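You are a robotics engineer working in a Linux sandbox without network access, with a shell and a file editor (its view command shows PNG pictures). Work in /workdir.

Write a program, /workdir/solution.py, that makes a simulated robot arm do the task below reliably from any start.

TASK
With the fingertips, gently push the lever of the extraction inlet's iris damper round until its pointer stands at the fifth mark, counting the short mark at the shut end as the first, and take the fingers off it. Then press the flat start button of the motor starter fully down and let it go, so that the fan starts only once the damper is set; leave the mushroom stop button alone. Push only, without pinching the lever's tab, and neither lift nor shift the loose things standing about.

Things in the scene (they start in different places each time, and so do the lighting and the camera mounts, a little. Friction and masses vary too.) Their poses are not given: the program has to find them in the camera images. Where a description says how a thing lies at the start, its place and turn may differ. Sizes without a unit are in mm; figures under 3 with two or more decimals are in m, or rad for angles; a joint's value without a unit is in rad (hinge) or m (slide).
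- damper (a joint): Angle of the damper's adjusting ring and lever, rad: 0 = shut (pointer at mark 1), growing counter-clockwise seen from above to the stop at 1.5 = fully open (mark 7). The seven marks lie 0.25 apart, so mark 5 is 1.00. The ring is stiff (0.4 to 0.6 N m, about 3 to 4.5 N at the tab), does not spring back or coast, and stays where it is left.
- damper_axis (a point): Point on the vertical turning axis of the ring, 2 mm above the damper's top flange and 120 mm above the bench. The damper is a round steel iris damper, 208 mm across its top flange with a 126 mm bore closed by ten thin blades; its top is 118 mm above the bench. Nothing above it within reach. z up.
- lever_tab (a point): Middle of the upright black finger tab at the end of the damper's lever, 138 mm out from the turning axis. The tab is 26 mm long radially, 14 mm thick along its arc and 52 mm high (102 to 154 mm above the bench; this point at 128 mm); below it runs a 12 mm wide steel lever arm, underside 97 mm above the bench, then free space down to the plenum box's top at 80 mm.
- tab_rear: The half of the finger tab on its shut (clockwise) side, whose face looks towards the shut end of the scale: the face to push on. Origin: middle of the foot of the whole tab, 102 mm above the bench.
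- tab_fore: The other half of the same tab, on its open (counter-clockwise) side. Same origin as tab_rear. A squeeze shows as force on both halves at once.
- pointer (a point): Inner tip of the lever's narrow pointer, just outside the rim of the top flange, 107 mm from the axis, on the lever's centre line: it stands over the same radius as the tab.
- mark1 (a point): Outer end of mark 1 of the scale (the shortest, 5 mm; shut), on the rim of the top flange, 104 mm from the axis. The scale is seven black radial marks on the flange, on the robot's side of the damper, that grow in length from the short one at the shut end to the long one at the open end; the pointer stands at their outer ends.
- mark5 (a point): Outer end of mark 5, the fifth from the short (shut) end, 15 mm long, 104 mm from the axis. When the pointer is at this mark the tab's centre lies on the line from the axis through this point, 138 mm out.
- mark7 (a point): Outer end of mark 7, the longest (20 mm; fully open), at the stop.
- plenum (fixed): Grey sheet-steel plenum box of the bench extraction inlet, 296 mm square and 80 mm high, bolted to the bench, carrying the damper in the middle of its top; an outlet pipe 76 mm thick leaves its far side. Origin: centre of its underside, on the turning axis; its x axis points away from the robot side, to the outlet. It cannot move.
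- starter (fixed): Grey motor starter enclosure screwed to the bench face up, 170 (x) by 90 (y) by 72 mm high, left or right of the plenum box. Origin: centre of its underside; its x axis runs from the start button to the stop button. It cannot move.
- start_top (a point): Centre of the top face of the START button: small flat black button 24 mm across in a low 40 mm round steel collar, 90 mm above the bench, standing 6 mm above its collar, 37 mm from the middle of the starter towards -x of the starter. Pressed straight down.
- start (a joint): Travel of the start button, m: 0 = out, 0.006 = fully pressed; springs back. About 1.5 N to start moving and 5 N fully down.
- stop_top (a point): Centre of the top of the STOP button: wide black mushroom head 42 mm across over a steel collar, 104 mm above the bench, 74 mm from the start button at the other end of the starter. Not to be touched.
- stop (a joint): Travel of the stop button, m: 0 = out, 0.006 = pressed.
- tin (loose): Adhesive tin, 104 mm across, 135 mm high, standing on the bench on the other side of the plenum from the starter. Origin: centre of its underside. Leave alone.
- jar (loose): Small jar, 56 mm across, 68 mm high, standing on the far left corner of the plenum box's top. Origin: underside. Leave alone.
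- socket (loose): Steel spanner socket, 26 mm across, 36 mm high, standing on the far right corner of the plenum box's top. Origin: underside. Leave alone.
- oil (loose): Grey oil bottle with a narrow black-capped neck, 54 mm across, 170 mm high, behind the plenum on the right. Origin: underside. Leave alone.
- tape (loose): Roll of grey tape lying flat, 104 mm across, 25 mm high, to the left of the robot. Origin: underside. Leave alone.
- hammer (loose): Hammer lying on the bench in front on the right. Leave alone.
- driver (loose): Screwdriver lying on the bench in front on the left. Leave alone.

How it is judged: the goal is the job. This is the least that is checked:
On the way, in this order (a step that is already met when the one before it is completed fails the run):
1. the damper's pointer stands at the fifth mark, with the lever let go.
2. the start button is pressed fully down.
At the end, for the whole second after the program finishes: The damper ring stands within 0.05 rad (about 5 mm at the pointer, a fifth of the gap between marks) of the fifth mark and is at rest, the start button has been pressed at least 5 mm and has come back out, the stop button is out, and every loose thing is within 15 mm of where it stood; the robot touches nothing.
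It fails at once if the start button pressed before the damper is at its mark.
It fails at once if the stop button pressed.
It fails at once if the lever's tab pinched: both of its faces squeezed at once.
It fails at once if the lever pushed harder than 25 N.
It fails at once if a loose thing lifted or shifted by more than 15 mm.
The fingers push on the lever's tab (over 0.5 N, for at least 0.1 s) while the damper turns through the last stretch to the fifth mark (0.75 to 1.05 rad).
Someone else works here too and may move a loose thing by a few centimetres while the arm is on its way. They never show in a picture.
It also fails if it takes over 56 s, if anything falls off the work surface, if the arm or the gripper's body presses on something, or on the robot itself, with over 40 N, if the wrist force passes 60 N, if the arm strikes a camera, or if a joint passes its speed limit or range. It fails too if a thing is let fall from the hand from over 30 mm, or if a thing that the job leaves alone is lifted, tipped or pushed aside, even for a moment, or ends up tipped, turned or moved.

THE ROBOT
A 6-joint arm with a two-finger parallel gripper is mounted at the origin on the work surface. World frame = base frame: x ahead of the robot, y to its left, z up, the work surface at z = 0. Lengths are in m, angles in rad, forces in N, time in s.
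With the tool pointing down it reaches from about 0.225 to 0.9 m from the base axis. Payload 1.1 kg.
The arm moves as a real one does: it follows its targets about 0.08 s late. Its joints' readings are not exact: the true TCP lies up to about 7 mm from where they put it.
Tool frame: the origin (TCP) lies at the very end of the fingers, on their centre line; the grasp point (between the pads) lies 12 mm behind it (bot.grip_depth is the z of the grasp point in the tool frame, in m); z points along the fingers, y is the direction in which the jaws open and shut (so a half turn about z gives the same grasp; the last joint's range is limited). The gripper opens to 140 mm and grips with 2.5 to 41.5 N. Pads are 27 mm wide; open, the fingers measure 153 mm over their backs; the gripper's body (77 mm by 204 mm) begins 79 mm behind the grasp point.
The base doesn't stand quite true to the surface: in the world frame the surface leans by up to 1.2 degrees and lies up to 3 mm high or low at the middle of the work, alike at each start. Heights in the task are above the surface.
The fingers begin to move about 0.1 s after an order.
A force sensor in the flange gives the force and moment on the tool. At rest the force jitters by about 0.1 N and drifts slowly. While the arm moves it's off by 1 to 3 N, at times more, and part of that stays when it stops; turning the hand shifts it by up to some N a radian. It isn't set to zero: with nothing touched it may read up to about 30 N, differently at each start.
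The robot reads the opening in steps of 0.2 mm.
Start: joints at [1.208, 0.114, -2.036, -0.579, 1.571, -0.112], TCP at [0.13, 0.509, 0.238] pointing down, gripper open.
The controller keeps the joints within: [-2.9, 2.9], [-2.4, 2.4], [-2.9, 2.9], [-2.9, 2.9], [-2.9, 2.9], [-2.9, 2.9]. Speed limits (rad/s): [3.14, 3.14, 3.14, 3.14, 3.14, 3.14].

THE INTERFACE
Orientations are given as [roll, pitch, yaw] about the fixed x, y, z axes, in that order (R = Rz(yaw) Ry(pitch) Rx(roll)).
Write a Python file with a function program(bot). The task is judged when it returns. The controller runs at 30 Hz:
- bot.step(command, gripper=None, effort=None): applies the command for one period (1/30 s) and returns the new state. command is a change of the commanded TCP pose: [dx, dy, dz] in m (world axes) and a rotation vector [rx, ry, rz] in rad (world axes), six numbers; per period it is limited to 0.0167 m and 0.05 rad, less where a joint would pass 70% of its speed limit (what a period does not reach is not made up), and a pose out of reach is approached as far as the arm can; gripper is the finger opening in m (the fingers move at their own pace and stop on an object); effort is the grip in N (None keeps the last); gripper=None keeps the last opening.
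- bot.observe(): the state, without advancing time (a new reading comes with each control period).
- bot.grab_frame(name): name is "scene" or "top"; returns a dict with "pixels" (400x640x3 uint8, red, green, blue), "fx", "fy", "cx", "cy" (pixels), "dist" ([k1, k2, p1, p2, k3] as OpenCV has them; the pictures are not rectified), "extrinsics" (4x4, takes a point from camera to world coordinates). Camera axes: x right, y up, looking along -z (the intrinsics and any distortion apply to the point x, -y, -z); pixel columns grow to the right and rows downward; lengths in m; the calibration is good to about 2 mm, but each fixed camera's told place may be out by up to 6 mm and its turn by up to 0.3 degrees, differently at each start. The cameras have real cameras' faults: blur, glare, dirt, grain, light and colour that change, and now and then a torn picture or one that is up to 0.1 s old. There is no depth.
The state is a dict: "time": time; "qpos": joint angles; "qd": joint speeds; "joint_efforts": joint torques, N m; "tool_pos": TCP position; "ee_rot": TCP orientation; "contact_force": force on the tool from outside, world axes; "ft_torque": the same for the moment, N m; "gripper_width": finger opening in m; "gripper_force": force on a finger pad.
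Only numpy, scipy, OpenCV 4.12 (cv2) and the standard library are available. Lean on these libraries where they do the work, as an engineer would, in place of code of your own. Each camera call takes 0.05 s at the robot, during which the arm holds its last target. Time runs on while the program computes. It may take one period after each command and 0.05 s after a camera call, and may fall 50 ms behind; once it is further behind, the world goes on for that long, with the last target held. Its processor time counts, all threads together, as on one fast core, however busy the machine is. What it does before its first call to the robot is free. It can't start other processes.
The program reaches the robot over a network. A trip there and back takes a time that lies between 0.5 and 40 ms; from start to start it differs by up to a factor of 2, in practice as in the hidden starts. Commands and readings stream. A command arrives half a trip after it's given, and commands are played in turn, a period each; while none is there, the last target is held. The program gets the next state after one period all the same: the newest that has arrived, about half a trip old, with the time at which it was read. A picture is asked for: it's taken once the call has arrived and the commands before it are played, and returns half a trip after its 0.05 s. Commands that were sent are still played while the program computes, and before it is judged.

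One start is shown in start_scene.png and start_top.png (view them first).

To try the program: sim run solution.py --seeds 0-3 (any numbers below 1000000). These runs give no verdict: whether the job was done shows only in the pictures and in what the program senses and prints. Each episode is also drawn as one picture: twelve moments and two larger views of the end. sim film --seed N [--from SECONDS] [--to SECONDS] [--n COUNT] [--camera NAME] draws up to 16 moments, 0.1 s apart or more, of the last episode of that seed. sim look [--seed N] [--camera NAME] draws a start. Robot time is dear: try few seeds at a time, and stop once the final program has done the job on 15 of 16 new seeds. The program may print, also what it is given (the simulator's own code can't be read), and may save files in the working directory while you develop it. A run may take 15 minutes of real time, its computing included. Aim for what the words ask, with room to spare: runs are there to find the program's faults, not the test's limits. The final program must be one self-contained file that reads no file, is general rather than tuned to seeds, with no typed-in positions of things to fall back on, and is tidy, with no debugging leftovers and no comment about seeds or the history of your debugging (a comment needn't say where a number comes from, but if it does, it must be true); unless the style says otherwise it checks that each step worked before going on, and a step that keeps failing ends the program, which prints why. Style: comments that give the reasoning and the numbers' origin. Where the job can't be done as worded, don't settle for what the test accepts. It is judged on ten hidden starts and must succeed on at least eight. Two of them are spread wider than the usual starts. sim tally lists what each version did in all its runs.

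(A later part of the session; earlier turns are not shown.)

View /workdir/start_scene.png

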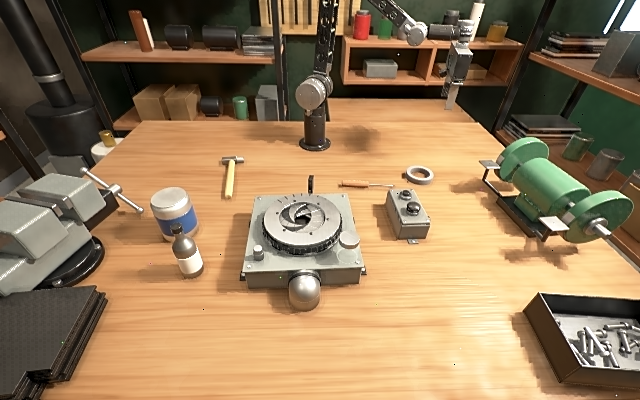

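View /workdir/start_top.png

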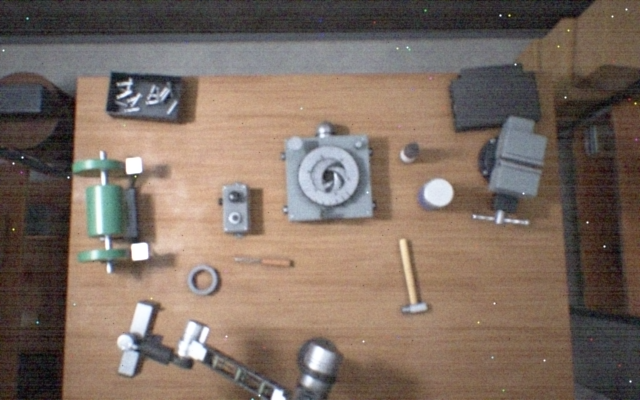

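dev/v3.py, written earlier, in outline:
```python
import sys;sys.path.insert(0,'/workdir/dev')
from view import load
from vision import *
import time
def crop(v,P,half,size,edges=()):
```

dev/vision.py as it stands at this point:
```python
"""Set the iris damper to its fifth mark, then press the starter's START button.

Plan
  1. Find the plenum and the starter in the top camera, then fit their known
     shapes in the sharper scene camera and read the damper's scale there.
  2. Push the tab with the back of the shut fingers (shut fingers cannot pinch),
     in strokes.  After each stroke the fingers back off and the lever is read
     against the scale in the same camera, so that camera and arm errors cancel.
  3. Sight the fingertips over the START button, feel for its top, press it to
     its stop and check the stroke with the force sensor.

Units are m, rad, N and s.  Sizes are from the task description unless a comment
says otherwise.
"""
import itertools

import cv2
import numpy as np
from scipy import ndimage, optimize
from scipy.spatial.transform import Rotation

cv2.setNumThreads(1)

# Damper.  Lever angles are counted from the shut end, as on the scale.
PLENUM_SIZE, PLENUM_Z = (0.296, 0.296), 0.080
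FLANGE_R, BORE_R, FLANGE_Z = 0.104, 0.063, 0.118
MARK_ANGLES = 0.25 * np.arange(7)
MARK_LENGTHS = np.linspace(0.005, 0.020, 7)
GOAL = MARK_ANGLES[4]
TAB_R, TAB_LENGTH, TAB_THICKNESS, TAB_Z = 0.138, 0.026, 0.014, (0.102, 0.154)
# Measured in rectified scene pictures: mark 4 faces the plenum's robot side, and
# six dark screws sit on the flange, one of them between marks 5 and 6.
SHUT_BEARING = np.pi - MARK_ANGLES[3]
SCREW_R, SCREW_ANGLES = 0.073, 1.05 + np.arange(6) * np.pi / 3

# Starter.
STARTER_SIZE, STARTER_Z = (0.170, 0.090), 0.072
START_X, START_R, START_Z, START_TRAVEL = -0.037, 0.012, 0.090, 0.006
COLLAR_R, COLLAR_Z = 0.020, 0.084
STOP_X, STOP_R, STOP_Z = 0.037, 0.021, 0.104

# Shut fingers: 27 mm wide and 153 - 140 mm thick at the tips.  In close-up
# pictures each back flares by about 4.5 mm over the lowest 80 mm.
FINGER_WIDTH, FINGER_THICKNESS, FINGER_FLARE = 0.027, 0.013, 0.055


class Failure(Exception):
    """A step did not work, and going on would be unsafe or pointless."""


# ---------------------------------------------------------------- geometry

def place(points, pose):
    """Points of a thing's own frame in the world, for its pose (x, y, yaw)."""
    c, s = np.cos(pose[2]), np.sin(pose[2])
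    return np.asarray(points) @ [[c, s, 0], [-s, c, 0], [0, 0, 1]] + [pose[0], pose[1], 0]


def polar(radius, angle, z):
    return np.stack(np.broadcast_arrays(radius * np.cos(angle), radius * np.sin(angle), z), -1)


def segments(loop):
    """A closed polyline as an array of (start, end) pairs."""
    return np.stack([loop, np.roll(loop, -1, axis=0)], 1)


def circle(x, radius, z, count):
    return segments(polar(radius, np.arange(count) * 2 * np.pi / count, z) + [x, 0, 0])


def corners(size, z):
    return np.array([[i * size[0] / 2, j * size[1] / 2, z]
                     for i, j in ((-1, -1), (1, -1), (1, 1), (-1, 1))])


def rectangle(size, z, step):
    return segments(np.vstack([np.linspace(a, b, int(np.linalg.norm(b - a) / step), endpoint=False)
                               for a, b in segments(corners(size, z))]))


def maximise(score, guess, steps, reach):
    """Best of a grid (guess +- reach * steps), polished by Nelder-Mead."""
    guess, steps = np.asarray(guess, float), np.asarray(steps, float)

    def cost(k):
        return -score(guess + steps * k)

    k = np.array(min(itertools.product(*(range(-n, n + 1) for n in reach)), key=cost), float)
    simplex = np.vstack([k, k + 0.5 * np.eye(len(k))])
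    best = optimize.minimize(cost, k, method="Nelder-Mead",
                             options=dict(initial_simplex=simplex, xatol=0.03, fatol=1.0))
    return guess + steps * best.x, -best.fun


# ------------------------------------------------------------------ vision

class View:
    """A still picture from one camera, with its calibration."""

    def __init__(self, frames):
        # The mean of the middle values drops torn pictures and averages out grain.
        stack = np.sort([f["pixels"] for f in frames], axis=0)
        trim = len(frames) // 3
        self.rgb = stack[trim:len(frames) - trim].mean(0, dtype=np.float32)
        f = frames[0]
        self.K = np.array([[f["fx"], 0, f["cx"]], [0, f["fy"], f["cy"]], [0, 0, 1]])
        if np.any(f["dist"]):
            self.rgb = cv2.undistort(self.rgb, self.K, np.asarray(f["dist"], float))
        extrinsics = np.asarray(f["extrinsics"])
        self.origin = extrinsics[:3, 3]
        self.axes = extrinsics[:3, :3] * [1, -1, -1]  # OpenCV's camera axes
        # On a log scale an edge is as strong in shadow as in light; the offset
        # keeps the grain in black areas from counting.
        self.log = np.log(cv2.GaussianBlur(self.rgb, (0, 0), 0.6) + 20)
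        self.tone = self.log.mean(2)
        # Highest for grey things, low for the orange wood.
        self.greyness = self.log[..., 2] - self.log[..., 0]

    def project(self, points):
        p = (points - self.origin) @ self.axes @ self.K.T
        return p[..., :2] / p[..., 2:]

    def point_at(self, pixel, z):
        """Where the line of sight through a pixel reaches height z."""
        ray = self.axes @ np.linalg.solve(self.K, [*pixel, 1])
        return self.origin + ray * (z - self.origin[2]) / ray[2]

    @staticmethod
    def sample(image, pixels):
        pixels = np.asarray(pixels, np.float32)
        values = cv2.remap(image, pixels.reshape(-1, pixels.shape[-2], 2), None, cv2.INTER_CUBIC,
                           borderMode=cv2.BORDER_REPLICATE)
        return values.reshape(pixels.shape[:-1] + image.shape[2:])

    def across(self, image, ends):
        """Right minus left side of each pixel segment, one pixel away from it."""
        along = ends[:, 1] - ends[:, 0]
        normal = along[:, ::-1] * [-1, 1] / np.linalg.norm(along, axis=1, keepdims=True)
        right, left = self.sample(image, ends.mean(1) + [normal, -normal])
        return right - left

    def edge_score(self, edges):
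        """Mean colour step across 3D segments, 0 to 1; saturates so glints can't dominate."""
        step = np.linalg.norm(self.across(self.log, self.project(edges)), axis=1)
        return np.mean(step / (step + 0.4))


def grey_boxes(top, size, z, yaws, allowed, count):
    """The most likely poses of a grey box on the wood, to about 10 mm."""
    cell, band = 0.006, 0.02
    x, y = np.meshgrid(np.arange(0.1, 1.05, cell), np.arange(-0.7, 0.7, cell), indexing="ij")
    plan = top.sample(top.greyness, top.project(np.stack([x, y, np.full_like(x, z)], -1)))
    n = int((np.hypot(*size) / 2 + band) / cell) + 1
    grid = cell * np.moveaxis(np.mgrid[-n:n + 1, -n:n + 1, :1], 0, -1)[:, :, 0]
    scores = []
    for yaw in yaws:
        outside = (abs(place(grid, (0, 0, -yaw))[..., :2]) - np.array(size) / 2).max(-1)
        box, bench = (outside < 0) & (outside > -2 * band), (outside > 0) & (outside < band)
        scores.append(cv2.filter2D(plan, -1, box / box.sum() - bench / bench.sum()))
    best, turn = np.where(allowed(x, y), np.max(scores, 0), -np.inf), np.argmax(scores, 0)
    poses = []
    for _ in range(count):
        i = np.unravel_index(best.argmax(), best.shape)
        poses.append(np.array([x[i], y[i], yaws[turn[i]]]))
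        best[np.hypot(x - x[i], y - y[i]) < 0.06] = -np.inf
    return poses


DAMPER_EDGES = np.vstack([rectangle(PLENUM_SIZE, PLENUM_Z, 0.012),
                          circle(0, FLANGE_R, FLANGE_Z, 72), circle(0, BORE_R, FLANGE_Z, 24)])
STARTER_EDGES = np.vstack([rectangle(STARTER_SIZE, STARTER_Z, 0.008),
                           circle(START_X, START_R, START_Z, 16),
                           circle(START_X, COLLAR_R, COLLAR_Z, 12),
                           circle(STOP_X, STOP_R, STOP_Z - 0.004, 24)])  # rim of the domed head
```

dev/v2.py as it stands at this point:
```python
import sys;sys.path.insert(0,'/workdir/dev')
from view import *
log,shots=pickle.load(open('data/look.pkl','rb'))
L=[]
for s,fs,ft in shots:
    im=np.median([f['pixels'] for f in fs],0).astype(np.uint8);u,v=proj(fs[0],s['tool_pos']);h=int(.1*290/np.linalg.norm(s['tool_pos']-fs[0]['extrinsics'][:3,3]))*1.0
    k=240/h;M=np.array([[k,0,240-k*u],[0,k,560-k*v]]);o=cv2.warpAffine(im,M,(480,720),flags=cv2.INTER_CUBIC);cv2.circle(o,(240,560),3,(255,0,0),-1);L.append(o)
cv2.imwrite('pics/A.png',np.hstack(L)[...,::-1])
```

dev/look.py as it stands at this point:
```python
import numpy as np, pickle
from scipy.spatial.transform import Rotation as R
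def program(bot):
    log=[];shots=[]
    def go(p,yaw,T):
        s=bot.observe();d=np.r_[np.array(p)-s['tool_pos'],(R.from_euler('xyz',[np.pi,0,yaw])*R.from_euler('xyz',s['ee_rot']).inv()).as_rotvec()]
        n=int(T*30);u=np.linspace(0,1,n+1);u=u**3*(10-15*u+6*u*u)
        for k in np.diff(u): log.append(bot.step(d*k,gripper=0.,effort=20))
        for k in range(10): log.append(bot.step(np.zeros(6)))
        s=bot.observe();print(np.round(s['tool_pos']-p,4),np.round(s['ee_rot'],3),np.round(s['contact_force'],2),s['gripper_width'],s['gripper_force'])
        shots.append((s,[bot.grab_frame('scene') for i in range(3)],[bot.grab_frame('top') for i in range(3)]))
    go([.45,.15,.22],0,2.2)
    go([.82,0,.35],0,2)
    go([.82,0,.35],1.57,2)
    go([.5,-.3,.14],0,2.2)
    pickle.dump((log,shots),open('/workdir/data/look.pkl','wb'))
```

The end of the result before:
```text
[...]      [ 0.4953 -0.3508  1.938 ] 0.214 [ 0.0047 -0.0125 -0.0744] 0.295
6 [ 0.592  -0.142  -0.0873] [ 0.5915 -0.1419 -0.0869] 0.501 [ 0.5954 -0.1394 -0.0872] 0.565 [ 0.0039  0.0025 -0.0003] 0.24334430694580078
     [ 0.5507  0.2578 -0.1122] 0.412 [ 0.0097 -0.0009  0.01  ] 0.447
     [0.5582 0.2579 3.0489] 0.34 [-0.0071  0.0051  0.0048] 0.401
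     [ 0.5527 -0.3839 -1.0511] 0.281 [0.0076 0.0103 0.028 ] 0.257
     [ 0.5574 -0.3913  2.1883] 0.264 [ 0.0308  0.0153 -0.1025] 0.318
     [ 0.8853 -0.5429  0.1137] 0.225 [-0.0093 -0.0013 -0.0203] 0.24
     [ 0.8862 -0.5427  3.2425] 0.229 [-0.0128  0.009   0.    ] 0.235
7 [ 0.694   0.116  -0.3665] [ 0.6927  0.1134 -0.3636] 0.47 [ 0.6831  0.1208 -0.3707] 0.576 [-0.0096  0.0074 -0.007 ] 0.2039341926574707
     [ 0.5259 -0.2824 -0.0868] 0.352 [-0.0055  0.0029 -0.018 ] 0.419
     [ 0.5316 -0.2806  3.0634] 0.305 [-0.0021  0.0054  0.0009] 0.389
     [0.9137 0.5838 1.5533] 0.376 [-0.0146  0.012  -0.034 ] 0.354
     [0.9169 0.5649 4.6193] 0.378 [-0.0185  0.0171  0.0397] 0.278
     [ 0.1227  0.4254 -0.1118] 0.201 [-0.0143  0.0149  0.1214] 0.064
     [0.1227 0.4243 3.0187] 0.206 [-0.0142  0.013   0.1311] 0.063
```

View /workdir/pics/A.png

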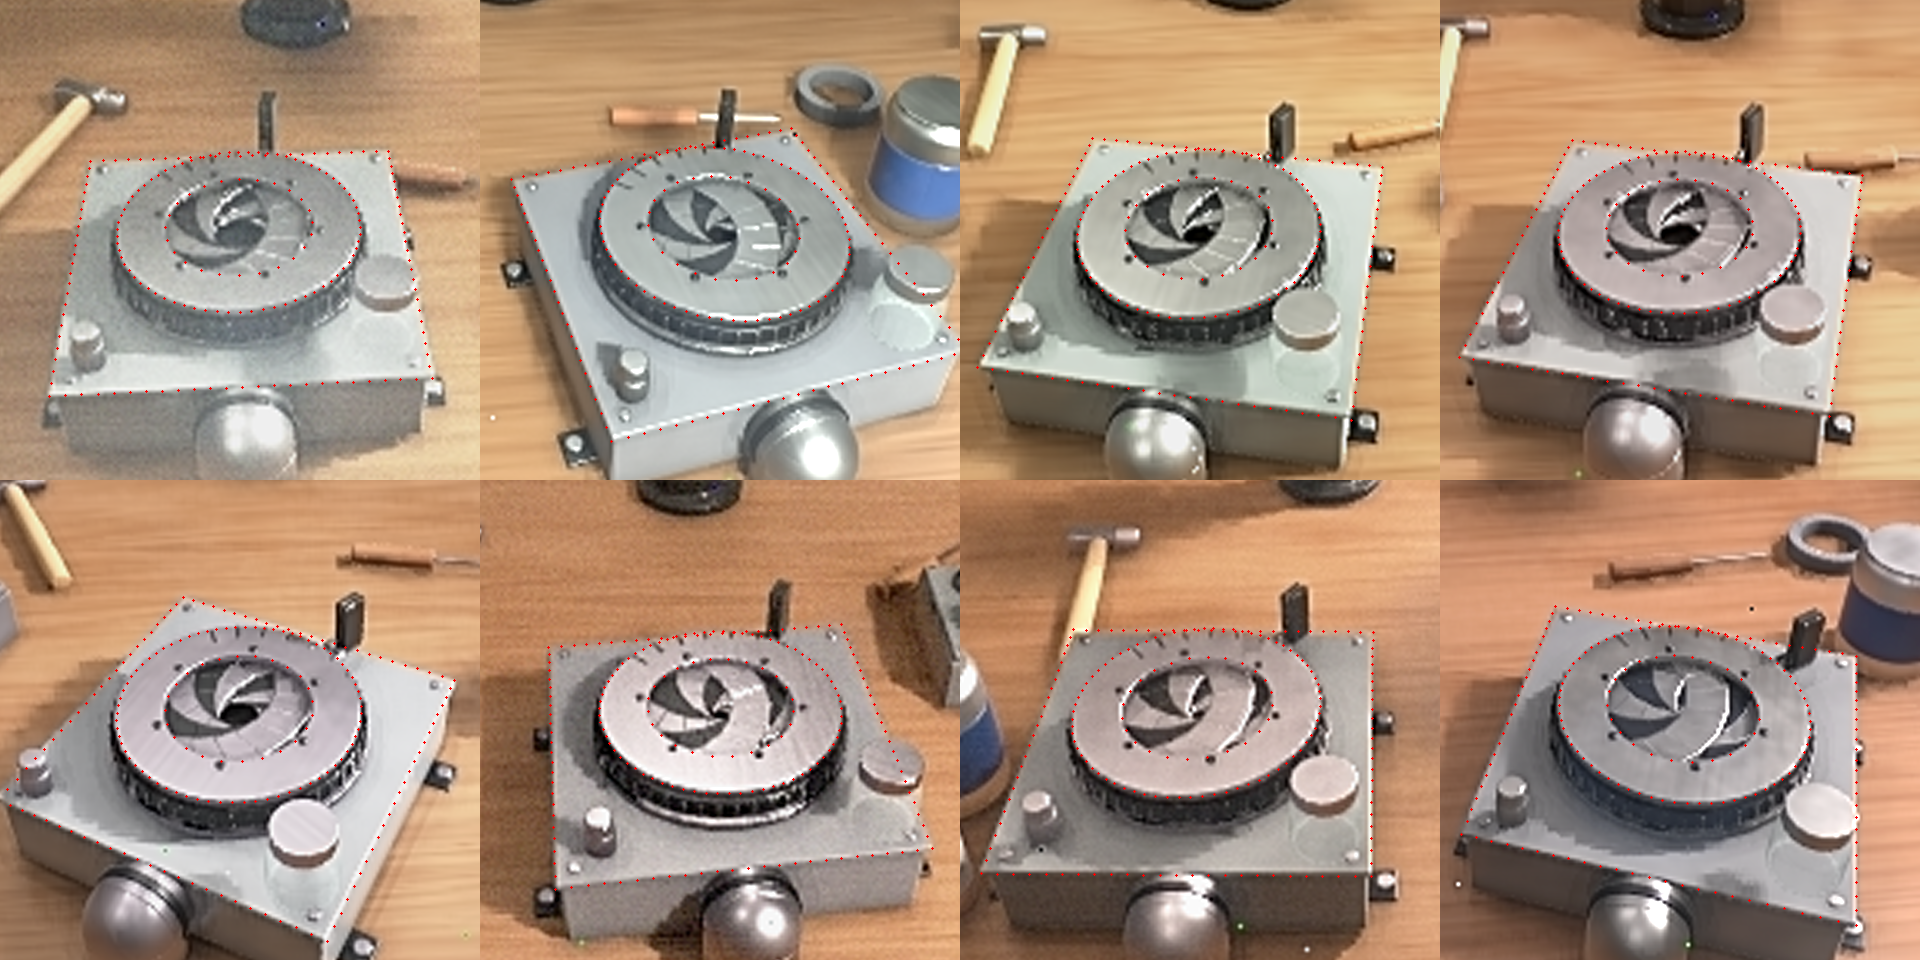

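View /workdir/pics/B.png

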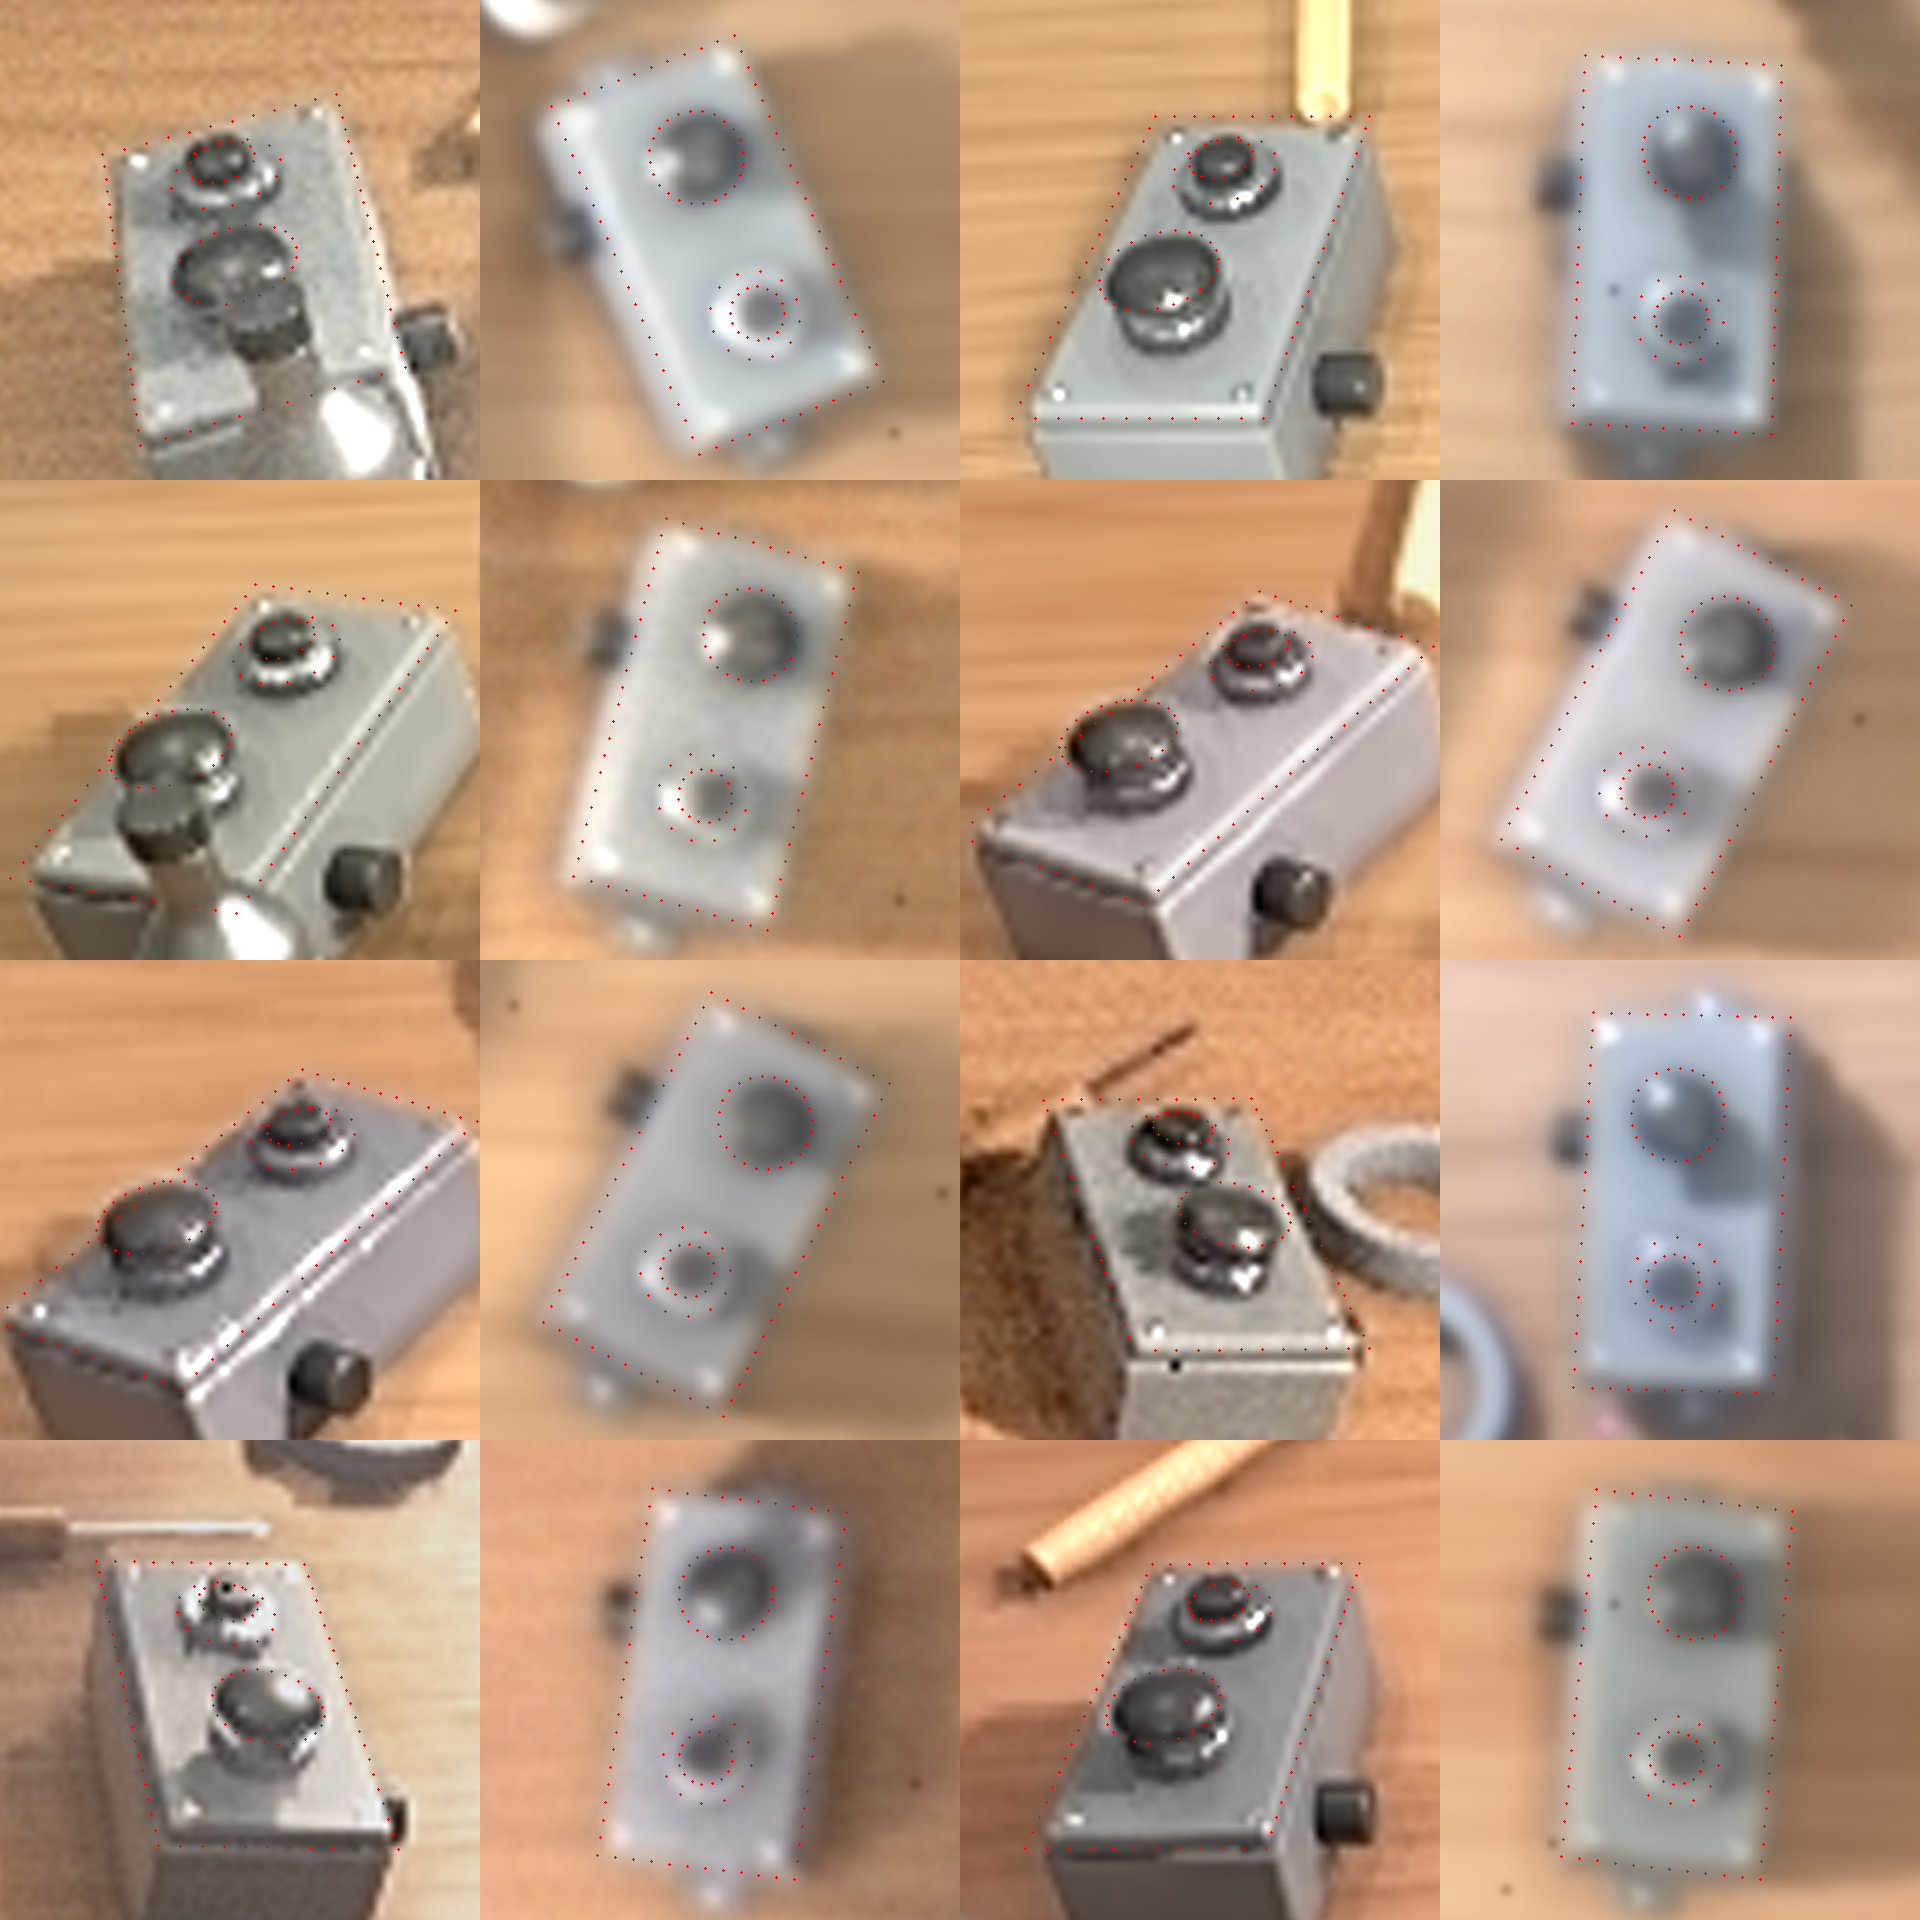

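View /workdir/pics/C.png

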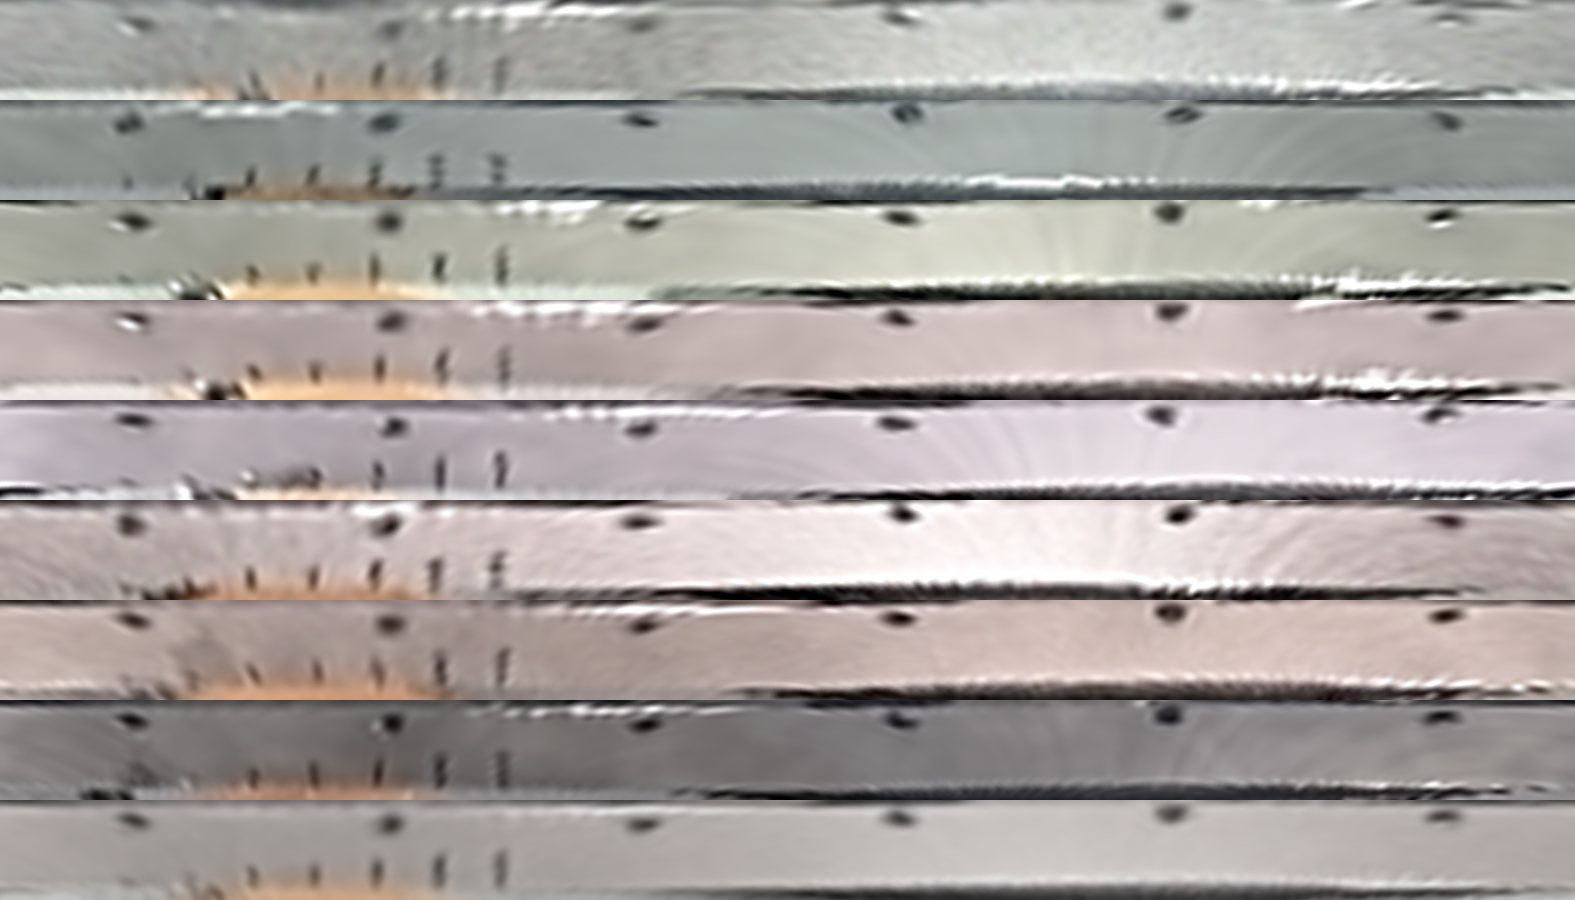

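```bash
cd /workdir; python3 - <<'E'
s=open('dev/vision.py').read()
s=s[:s.index('DAMPER_EDGES =')]
s=s.replace('''# Measured in rectified scene pictures: mark 4 faces the plenum's robot side, and
# six dark screws sit on the flange, one of them between marks 5 and 6.
SHUT_BEARING = np.pi - MARK_ANGLES[3]
SCREW_R, SCREW_ANGLES = 0.073, 1.05 + np.arange(6) * np.pi / 3
''','''# Measured in rectified pictures: the middle mark lies on the plenum's -x axis.
SHUT_BEARING = np.pi - MARK_ANGLES[3]
''').replace('from scipy import ndimage, optimize\nfrom scipy.spatial.transform import Rotation\n','from scipy import optimize\n')
s=s.replace('''

def grey_boxes''','''
    def blob_score(self, image, solid):
        """How much higher `image` is just inside a convex solid's outline than just outside."""
        hull = cv2.convexHull(self.project(solid).astype(np.float32), clockwise=False)[:, 0]
        loop = np.vstack([hull, hull[:1]])
        run = np.r_[0, np.cumsum(np.linalg.norm(np.diff(loop, axis=0), axis=1))]
        at = np.linspace(0, run[-1], 80, endpoint=False)
        outline = np.column_stack([np.interp(at, run, axis) for axis in loop.T])
        step = self.across(image, segments(outline))
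        return np.mean(step / (abs(step) + 0.4))


def grey_boxes''')
s+='''def fit_edges(view, edges, guess, steps, reach):
    return maximise(lambda pose: view.edge_score(place(edges, pose)), guess, steps, reach)


def scale_contrast(scene, pose):
    """How much darker the seven marks are than the flange 6 mm to either side of them."""
    radius, angle = np.array([(r, a) for a, length in zip(MARK_ANGLES, MARK_LENGTHS)
                              for r in np.arange(FLANGE_R - length + 0.001, FLANGE_R - 0.002, 0.001)]).T
    points = polar(radius, SHUT_BEARING + angle + [[-0.06], [0], [0.06]], FLANGE_Z)
    before, on, after = scene.sample(scene.tone, scene.project(place(points, pose)))
    return np.mean((before + after) / 2 - on)


def find_damper(scene, top):
    """The damper's pose as the scene camera has it, and as the top camera has it."""
    rim = circle(0, FLANGE_R, FLANGE_Z, 72)
    rim[rim[..., 0] > 0, 2] -= 0.003  # on the camera's side the flange's lower edge shows
    edges = np.vstack([rectangle(PLENUM_SIZE, PLENUM_Z, 0.012), rim, circle(0, BORE_R, FLANGE_Z, 24)])
    rough, = grey_boxes(top, PLENUM_SIZE, PLENUM_Z, np.radians(np.arange(-45, 45, 4)), within_reach, 1)
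    above, _ = fit_edges(top, edges, rough, (0.004, 0.004, 0.03), (3, 3, 1))
    # The cameras' stated errors can add up to about 30 mm.
    pose, score = fit_edges(scene, edges, above, (0.004, 0.003, 0.03), (8, 9, 0))

    # The square outline gives the turn to a quarter turn; the marks settle it and refine it.
    def with_yaw(yaw):
        return np.r_[pose[:2], yaw]

    yaws = pose[2] + np.add.outer([-np.pi / 2, 0, np.pi / 2], np.linspace(-0.04, 0.04, 41)).ravel()
    pose = with_yaw(max(yaws[abs(yaws) < np.pi / 2], key=lambda yaw: scale_contrast(scene, with_yaw(yaw))))
    contrast = scale_contrast(scene, pose)
    trace("damper", pose=pose, above=above, score=score, contrast=contrast, dyaw=pose[2] - yaws[61])
    if score < MIN_DAMPER_SCORE or contrast < MIN_SCALE_CONTRAST:
        raise Failure(f"damper not recognised (outline {score:.2f}, scale {contrast:.2f})")
    return pose, above


def within_reach(x, y):
    return (np.hypot(x, y) > 0.225) & (np.hypot(x, y) < 0.9)


def button_score(top, pose):
    """High if START shows as a dark spot in a light ring and STOP as a wide dark disc."""
    def tone(x, radius, z):
        return top.sample(top.tone, top.project(place(circle(x, radius, z, 16)[:, 0], pose))).mean()

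    collar = tone(START_X, 0.017, COLLAR_Z)
    darker = np.array([collar - tone(START_X, 0.004, START_Z), collar - tone(STOP_X, 0.013, STOP_Z)])
    return np.clip(darker, -0.2, 0.2).sum() / 2


def find_starter(scene, top, damper, damper_above):
    """The starter's pose as the scene camera has it, and as the top camera has it."""
    edges = np.vstack([rectangle(STARTER_SIZE, STARTER_Z, 0.008),
                       circle(START_X, START_R, START_Z, 16),
                       circle(START_X, COLLAR_R, COLLAR_Z, 12),
                       circle(STOP_X, STOP_R, STOP_Z - 0.004, 24)])  # the domed head's rim

    def beside_plenum(x, y):
        return within_reach(x, y) & (np.hypot(x - damper_above[0], y - damper_above[1]) > 0.18)

    camera_gap = np.r_[(damper - damper_above)[:2], 0]
    fits = []
    for rough in grey_boxes(top, STARTER_SIZE, STARTER_Z, np.radians(np.arange(-90, 90, 8)), beside_plenum, 4):
        pair = []
        for turn in (0, np.pi):  # which end is START?
            above, top_score = fit_edges(top, edges, rough + [0, 0, turn], (0.004, 0.004, 0.06), (2, 2, 1))
            pose, score = fit_edges(scene, edges, above + camera_gap, (0.004, 0.003, 0.06), (4, 3, 0))
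            pair.append((score + top_score + button_score(top, above), pose, above))
        fits += pair
    fits.sort(key=lambda fit: -fit[0])
    (score, pose, above), runner_up = fits[0], fits[1][0]
    trace("starter", pose=pose, above=above, scores=np.array([f[0] for f in fits[:4]]))
    if score < MIN_STARTER_SCORE or score - runner_up < MIN_STARTER_LEAD:
        raise Failure(f"START button not recognised (score {score:.2f}, next best {runner_up:.2f})")
    return pose, above


def lever_frame(damper, angle):
    """Pose on the damper's axis whose x axis runs out along a lever standing at `angle`."""
    return damper + [0, 0, SHUT_BEARING + angle]


def read_lever(scene, damper):
    """The lever's angle on the scale, from the black tab's outline."""
    tab = np.vstack([corners((TAB_LENGTH, TAB_THICKNESS), z) for z in TAB_Z]) + [TAB_R, 0, 0]
    darkness = -scene.tone

    def fit(angle):
        return scene.blob_score(darkness, place(tab, lever_frame(damper, angle[0])))

    (angle,), score = maximise(fit, [MARK_ANGLES[3]], [0.01], [82])  # stop to stop, and a bit
    trace("lever", angle=angle, score=score)
    if score < MIN_TAB_SCORE:
        raise Failure(f"lever's tab not recognised (score {score:.2f})")
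    return angle
'''
s=s.replace('''

class Failure''','''
MIN_DAMPER_SCORE, MIN_SCALE_CONTRAST, MIN_TAB_SCORE = 0.3, 0.03, 0.15
MIN_STARTER_SCORE, MIN_STARTER_LEAD = 0.7, 0.05


def trace(n, **k):
    print(n, *[f"{a}={np.round(b, 4)}" for a, b in k.items()])


class Failure''',1)
open('dev/vision.py','w').write(s)
E
cat > dev/v4.py <<'E'
import sys;sys.path.insert(0,'/workdir/dev')
from v3 import *
A=[]
for i in range(8):
    d=load(i);t=time.time();S=View(d['scene'][:9]);T=View(d['top'][:6]);print('--',i)
    D,Da=find_damper(S,T);find_starter(S,T,D,Da);a=read_lever(S,D);print(time.time()-t)
    tab = np.vstack([corners((TAB_LENGTH, TAB_THICKNESS), z) for z in TAB_Z]) + [TAB_R, 0, 0]
    print([ (round(x,2),round(float(S.blob_score(-S.tone,place(tab,lever_frame(D,x)))),2)) for x in np.arange(0,1.5,.1).tolist()])
    A.append(crop(S,place([[.12,0,.125]],lever_frame(D,(a+1)/2))[0],.085,480,[place(tab,lever_frame(D,a)),place(polar(.104,SHUT_BEARING+MARK_ANGLES,.118),D)]))
sheet('A',A,4)
E
python3 dev/v4.py
python3 - <<'E'
import pickle,numpy as np
log,_=pickle.load(open('/workdir/data/look.pkl','rb'))
np.set_printoptions(precision=3,suppress=True)
for s in log[::8]: print(round(s['time'],2),s['tool_pos'],s['contact_force'])
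E
```

View /workdir/pics/A.png

```text
-- 0
damper pose=[ 0.5484 -0.0666  0.0196] above=[ 0.5607 -0.0641  0.0136] score=0.4976 contrast=0.13189999759197235 dyaw=0.01
starter pose=[ 0.5473 -0.3923  0.3674] above=[ 0.5522 -0.3894  0.368 ] scores=[1.0649 0.6653 0.6196 0.6044]
lever angle=0.5453 score=0.4493
0.5188708305358887
[(0.0, -0.04), (0.1, -0.03), (0.2, -0.01), (0.3, -0.02), (0.4, -0.17), (0.5, 0.17), (0.6, 0.02), (0.7, 0.03), (0.8, 0.01), (0.9, -0.02), (1.0, -0.05), (1.1, -0.03), (1.2, -0.02), (1.3, -0.0), (1.4, -0.05)]
-- 1
damper pose=[0.6718 0.1406 0.1824] above=[0.6616 0.1548 0.1691] score=0.5233 contrast=0.20479999482631683 dyaw=0.0
starter pose=[ 0.5757 -0.3107 -0.0928] above=[ 0.5613 -0.2945 -0.074 ] scores=[1.0254 0.619  0.4744 0.4135]
lever angle=0.3177 score=0.5872
0.46768712997436523
[(0.0, -0.05), (0.1, -0.02), (0.2, -0.21), (0.3, 0.48), (0.4, -0.05), (0.5, 0.03), (0.6, -0.02), (0.7, 0.03), (0.8, 0.07), (0.9, -0.0), (1.0, -0.05), (1.1, -0.0), (1.2, 0.04), (1.3, -0.04), (1.4, -0.06)]
-- 2
damper pose=[ 0.6383 -0.062  -0.2199] above=[ 0.6448 -0.0672 -0.2276] score=0.5845 contrast=0.22499999403953552 dyaw=0.008
starter pose=[ 0.5554 -0.3898 -0.2529] above=[ 0.5563 -0.3958 -0.2646] scores=[1.0341 0.6689 0.6337 0.5377]
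lever angle=0.3556 score=0.6212
0.48085880279541016
[(0.0, -0.03), (0.1, -0.09), (0.2, -0.03), (0.3, 0.07), (0.4, 0.09), (0.5, -0.05), (0.6, 0.02), (0.7, -0.03), (0.8, -0.03), (0.9, -0.02), (1.0, -0.02), (1.1, 0.0), (1.2, -0.03), (1.3, -0.03), (1.4, -0.03)]
-- 3
damper pose=[ 0.5927 -0.0375 -0.2464] above=[ 0.5904 -0.0443 -0.2603] score=0.565 contrast=0.1889999955892563 dyaw=0.016
starter pose=[ 0.4622 -0.3633 -0.4703] above=[ 0.4553 -0.3687 -0.4769] scores=[1.1068 0.7014 0.6493 0.6105]
lever angle=0.4362 score=0.5148
0.4801816940307617
[(0.0, -0.0), (0.1, -0.02), (0.2, -0.02), (0.3, -0.14), (0.4, 0.3), (0.5, 0.04), (0.6, -0.23), (0.7, -0.0), (0.8, -0.02), (0.9, -0.02), (1.0, -0.04), (1.1, -0.01), (1.2, -0.02), (1.3, -0.01), (1.4, -0.03)]
-- 4
damper pose=[ 0.6646 -0.0322 -0.5079] above=[ 0.6702 -0.0292 -0.5259] score=0.5347 contrast=0.2393999993801117 dyaw=0.01
starter pose=[ 0.4671 -0.3577 -0.4899] above=[ 0.47   -0.3475 -0.4743] scores=[1.0333 0.641  0.6221 0.5458]
lever angle=0.3952 score=0.6291
0.4639096260070801
[(0.0, 0.02), (0.1, -0.13), (0.2, -0.02), (0.3, -0.07), (0.4, 0.62), (0.5, -0.08), (0.6, -0.17), (0.7, 0.0), (0.8, -0.02), (0.9, -0.03), (1.0, -0.04), (1.1, -0.04), (1.2, -0.04), (1.3, -0.04), (1.4, -0.03)]
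-- 5
damper pose=[0.5884 0.0003 0.0928] above=[0.5877 0.003  0.0828] score=0.5569 contrast=0.28859999775886536 dyaw=0.004
starter pose=[ 0.3929  0.2868 -0.0425] above=[ 0.3911  0.2907 -0.0426] scores=[1.1213 0.7819 0.5199 0.4053]
lever angle=0.185 score=0.5843
0.5039994716644287
[(0.0, -0.13), (0.1, -0.15), (0.2, 0.54), (0.3, -0.2), (0.4, 0.02), (0.5, -0.01), (0.6, 0.01), (0.7, -0.02), (0.8, 0.04), (0.9, -0.0), (1.0, 0.02), (1.1, 0.02), (1.2, 0.03), (1.3, 0.02), (1.4, -0.02)]
-- 6
damper pose=[ 0.5951 -0.1395 -0.0772] above=[ 0.5914 -0.1419 -0.0876] score=0.5644 contrast=0.21940000355243683 dyaw=0.01
starter pose=[ 0.5539  0.2622 -0.0944] above=[ 0.5507  0.2578 -0.1122] scores=[1.0527 0.7577 0.4238 0.4167]
lever angle=0.1612 score=0.6411
0.4958362579345703
[(0.0, -0.02), (0.1, 0.07), (0.2, 0.3), (0.3, -0.07), (0.4, -0.1), (0.5, 0.0), (0.6, -0.02), (0.7, -0.01), (0.8, -0.01), (0.9, 0.0), (1.0, -0.02), (1.1, -0.01), (1.2, -0.02), (1.3, -0.0), (1.4, -0.02)]
-- 7
damper pose=[ 0.6829  0.1208 -0.3607] above=[ 0.693   0.1136 -0.3636] score=0.5759 contrast=0.20999999344348907 dyaw=0.01
starter pose=[ 0.5203 -0.2795 -0.1067] above=[ 0.5259 -0.2824 -0.0868] scores=[0.9706 0.6599 0.6481 0.5487]
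lever angle=-0.0056 score=0.5821
0.4577929973602295
[(0.0, 0.57), (0.1, 0.01), (0.2, -0.15), (0.3, -0.04), (0.4, -0.01), (0.5, -0.06), (0.6, -0.04), (0.7, -0.05), (0.8, -0.06), (0.9, 0.04), (1.0, 0.01), (1.1, 0.0), (1.2, 0.03), (1.3, 0.04), (1.4, 0.03)]
0.03 [0.13  0.508 0.237] [  1.32  -10.028  -4.214]
0.3 [0.133 0.505 0.238] [ 1.024 -8.594 -4.072]
0.57 [0.155 0.481 0.237] [ 1.764 -8.05  -2.667]
0.83 [0.203 0.427 0.235] [ -1.363 -10.181  -4.037]
1.1 [0.269 0.353 0.231] [ -3.304 -10.245  -4.877]
1.37 [0.341 0.273 0.228] [-1.271 -9.376 -1.993]
1.63 [0.4   0.205 0.224] [-5.015 -8.909 -5.472]
1.9 [0.437 0.163 0.221] [-3.874 -9.802 -3.57 ]
2.17 [0.449 0.151 0.221] [-5.263 -9.163 -5.273]
2.43 [0.45  0.151 0.221] [-5.596 -9.058 -4.903]
3.05 [0.451 0.151 0.221] [-5.419 -9.194 -4.922]
3.32 [0.466 0.144 0.227] [-6.242 -8.946 -4.963]
3.58 [0.517 0.124 0.244] [-6.379 -9.43  -6.807]
3.85 [0.598 0.091 0.272] [-4.396 -8.68  -5.891]
4.12 [0.689 0.053 0.304] [ -4.228 -10.3    -3.259]
4.38 [0.766 0.021 0.33 ] [-4.857 -8.469 -3.423]
4.65 [0.81  0.003 0.345] [ -3.985 -10.374  -4.086]
4.92 [ 0.82  -0.001  0.349] [-5.194 -9.62  -4.403]
5.18 [ 0.82  -0.001  0.35 ] [-5.076 -9.28  -3.659]
5.79 [ 0.82 -0.    0.35] [-5.156 -9.736 -4.313]
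6.06 [ 0.82 -0.    0.35] [ -3.702 -10.201  -4.056]
6.33 [0.82 0.   0.35] [ -3.97  -10.424  -5.352]
6.59 [0.82 0.   0.35] [ -1.647 -11.122  -4.693]
6.86 [0.82 0.   0.35] [ 1.258 -9.285 -4.715]
7.12 [0.82  0.001 0.35 ] [ 1.098 -8.966 -3.476]
7.39 [0.82  0.001 0.35 ] [ 2.013 -9.756 -4.477]
7.66 [0.82  0.001 0.35 ] [ 1.744 -8.749 -4.215]
8.28 [0.82  0.001 0.35 ] [ 2.02  -8.718 -4.441]
8.54 [ 0.817 -0.     0.348] [ 2.606 -7.935 -4.509]
8.81 [ 0.795 -0.021  0.334] [ 3.485 -9.339 -3.867]
9.07 [ 0.748 -0.066  0.303] [  0.997 -10.119  -4.729]
9.34 [ 0.681 -0.129  0.259] [ -1.013 -11.459  -3.952]
9.61 [ 0.609 -0.196  0.212] [ -3.372 -10.003  -3.75 ]
9.88 [ 0.549 -0.253  0.173] [ -3.621 -10.471  -3.464]
10.14 [ 0.512 -0.288  0.149] [ -3.348 -10.676  -3.387]
10.41 [ 0.501 -0.299  0.141] [-4.542 -9.695 -4.05 ]
10.68 [ 0.5  -0.3   0.14] [-4.256 -8.844 -3.818]
```

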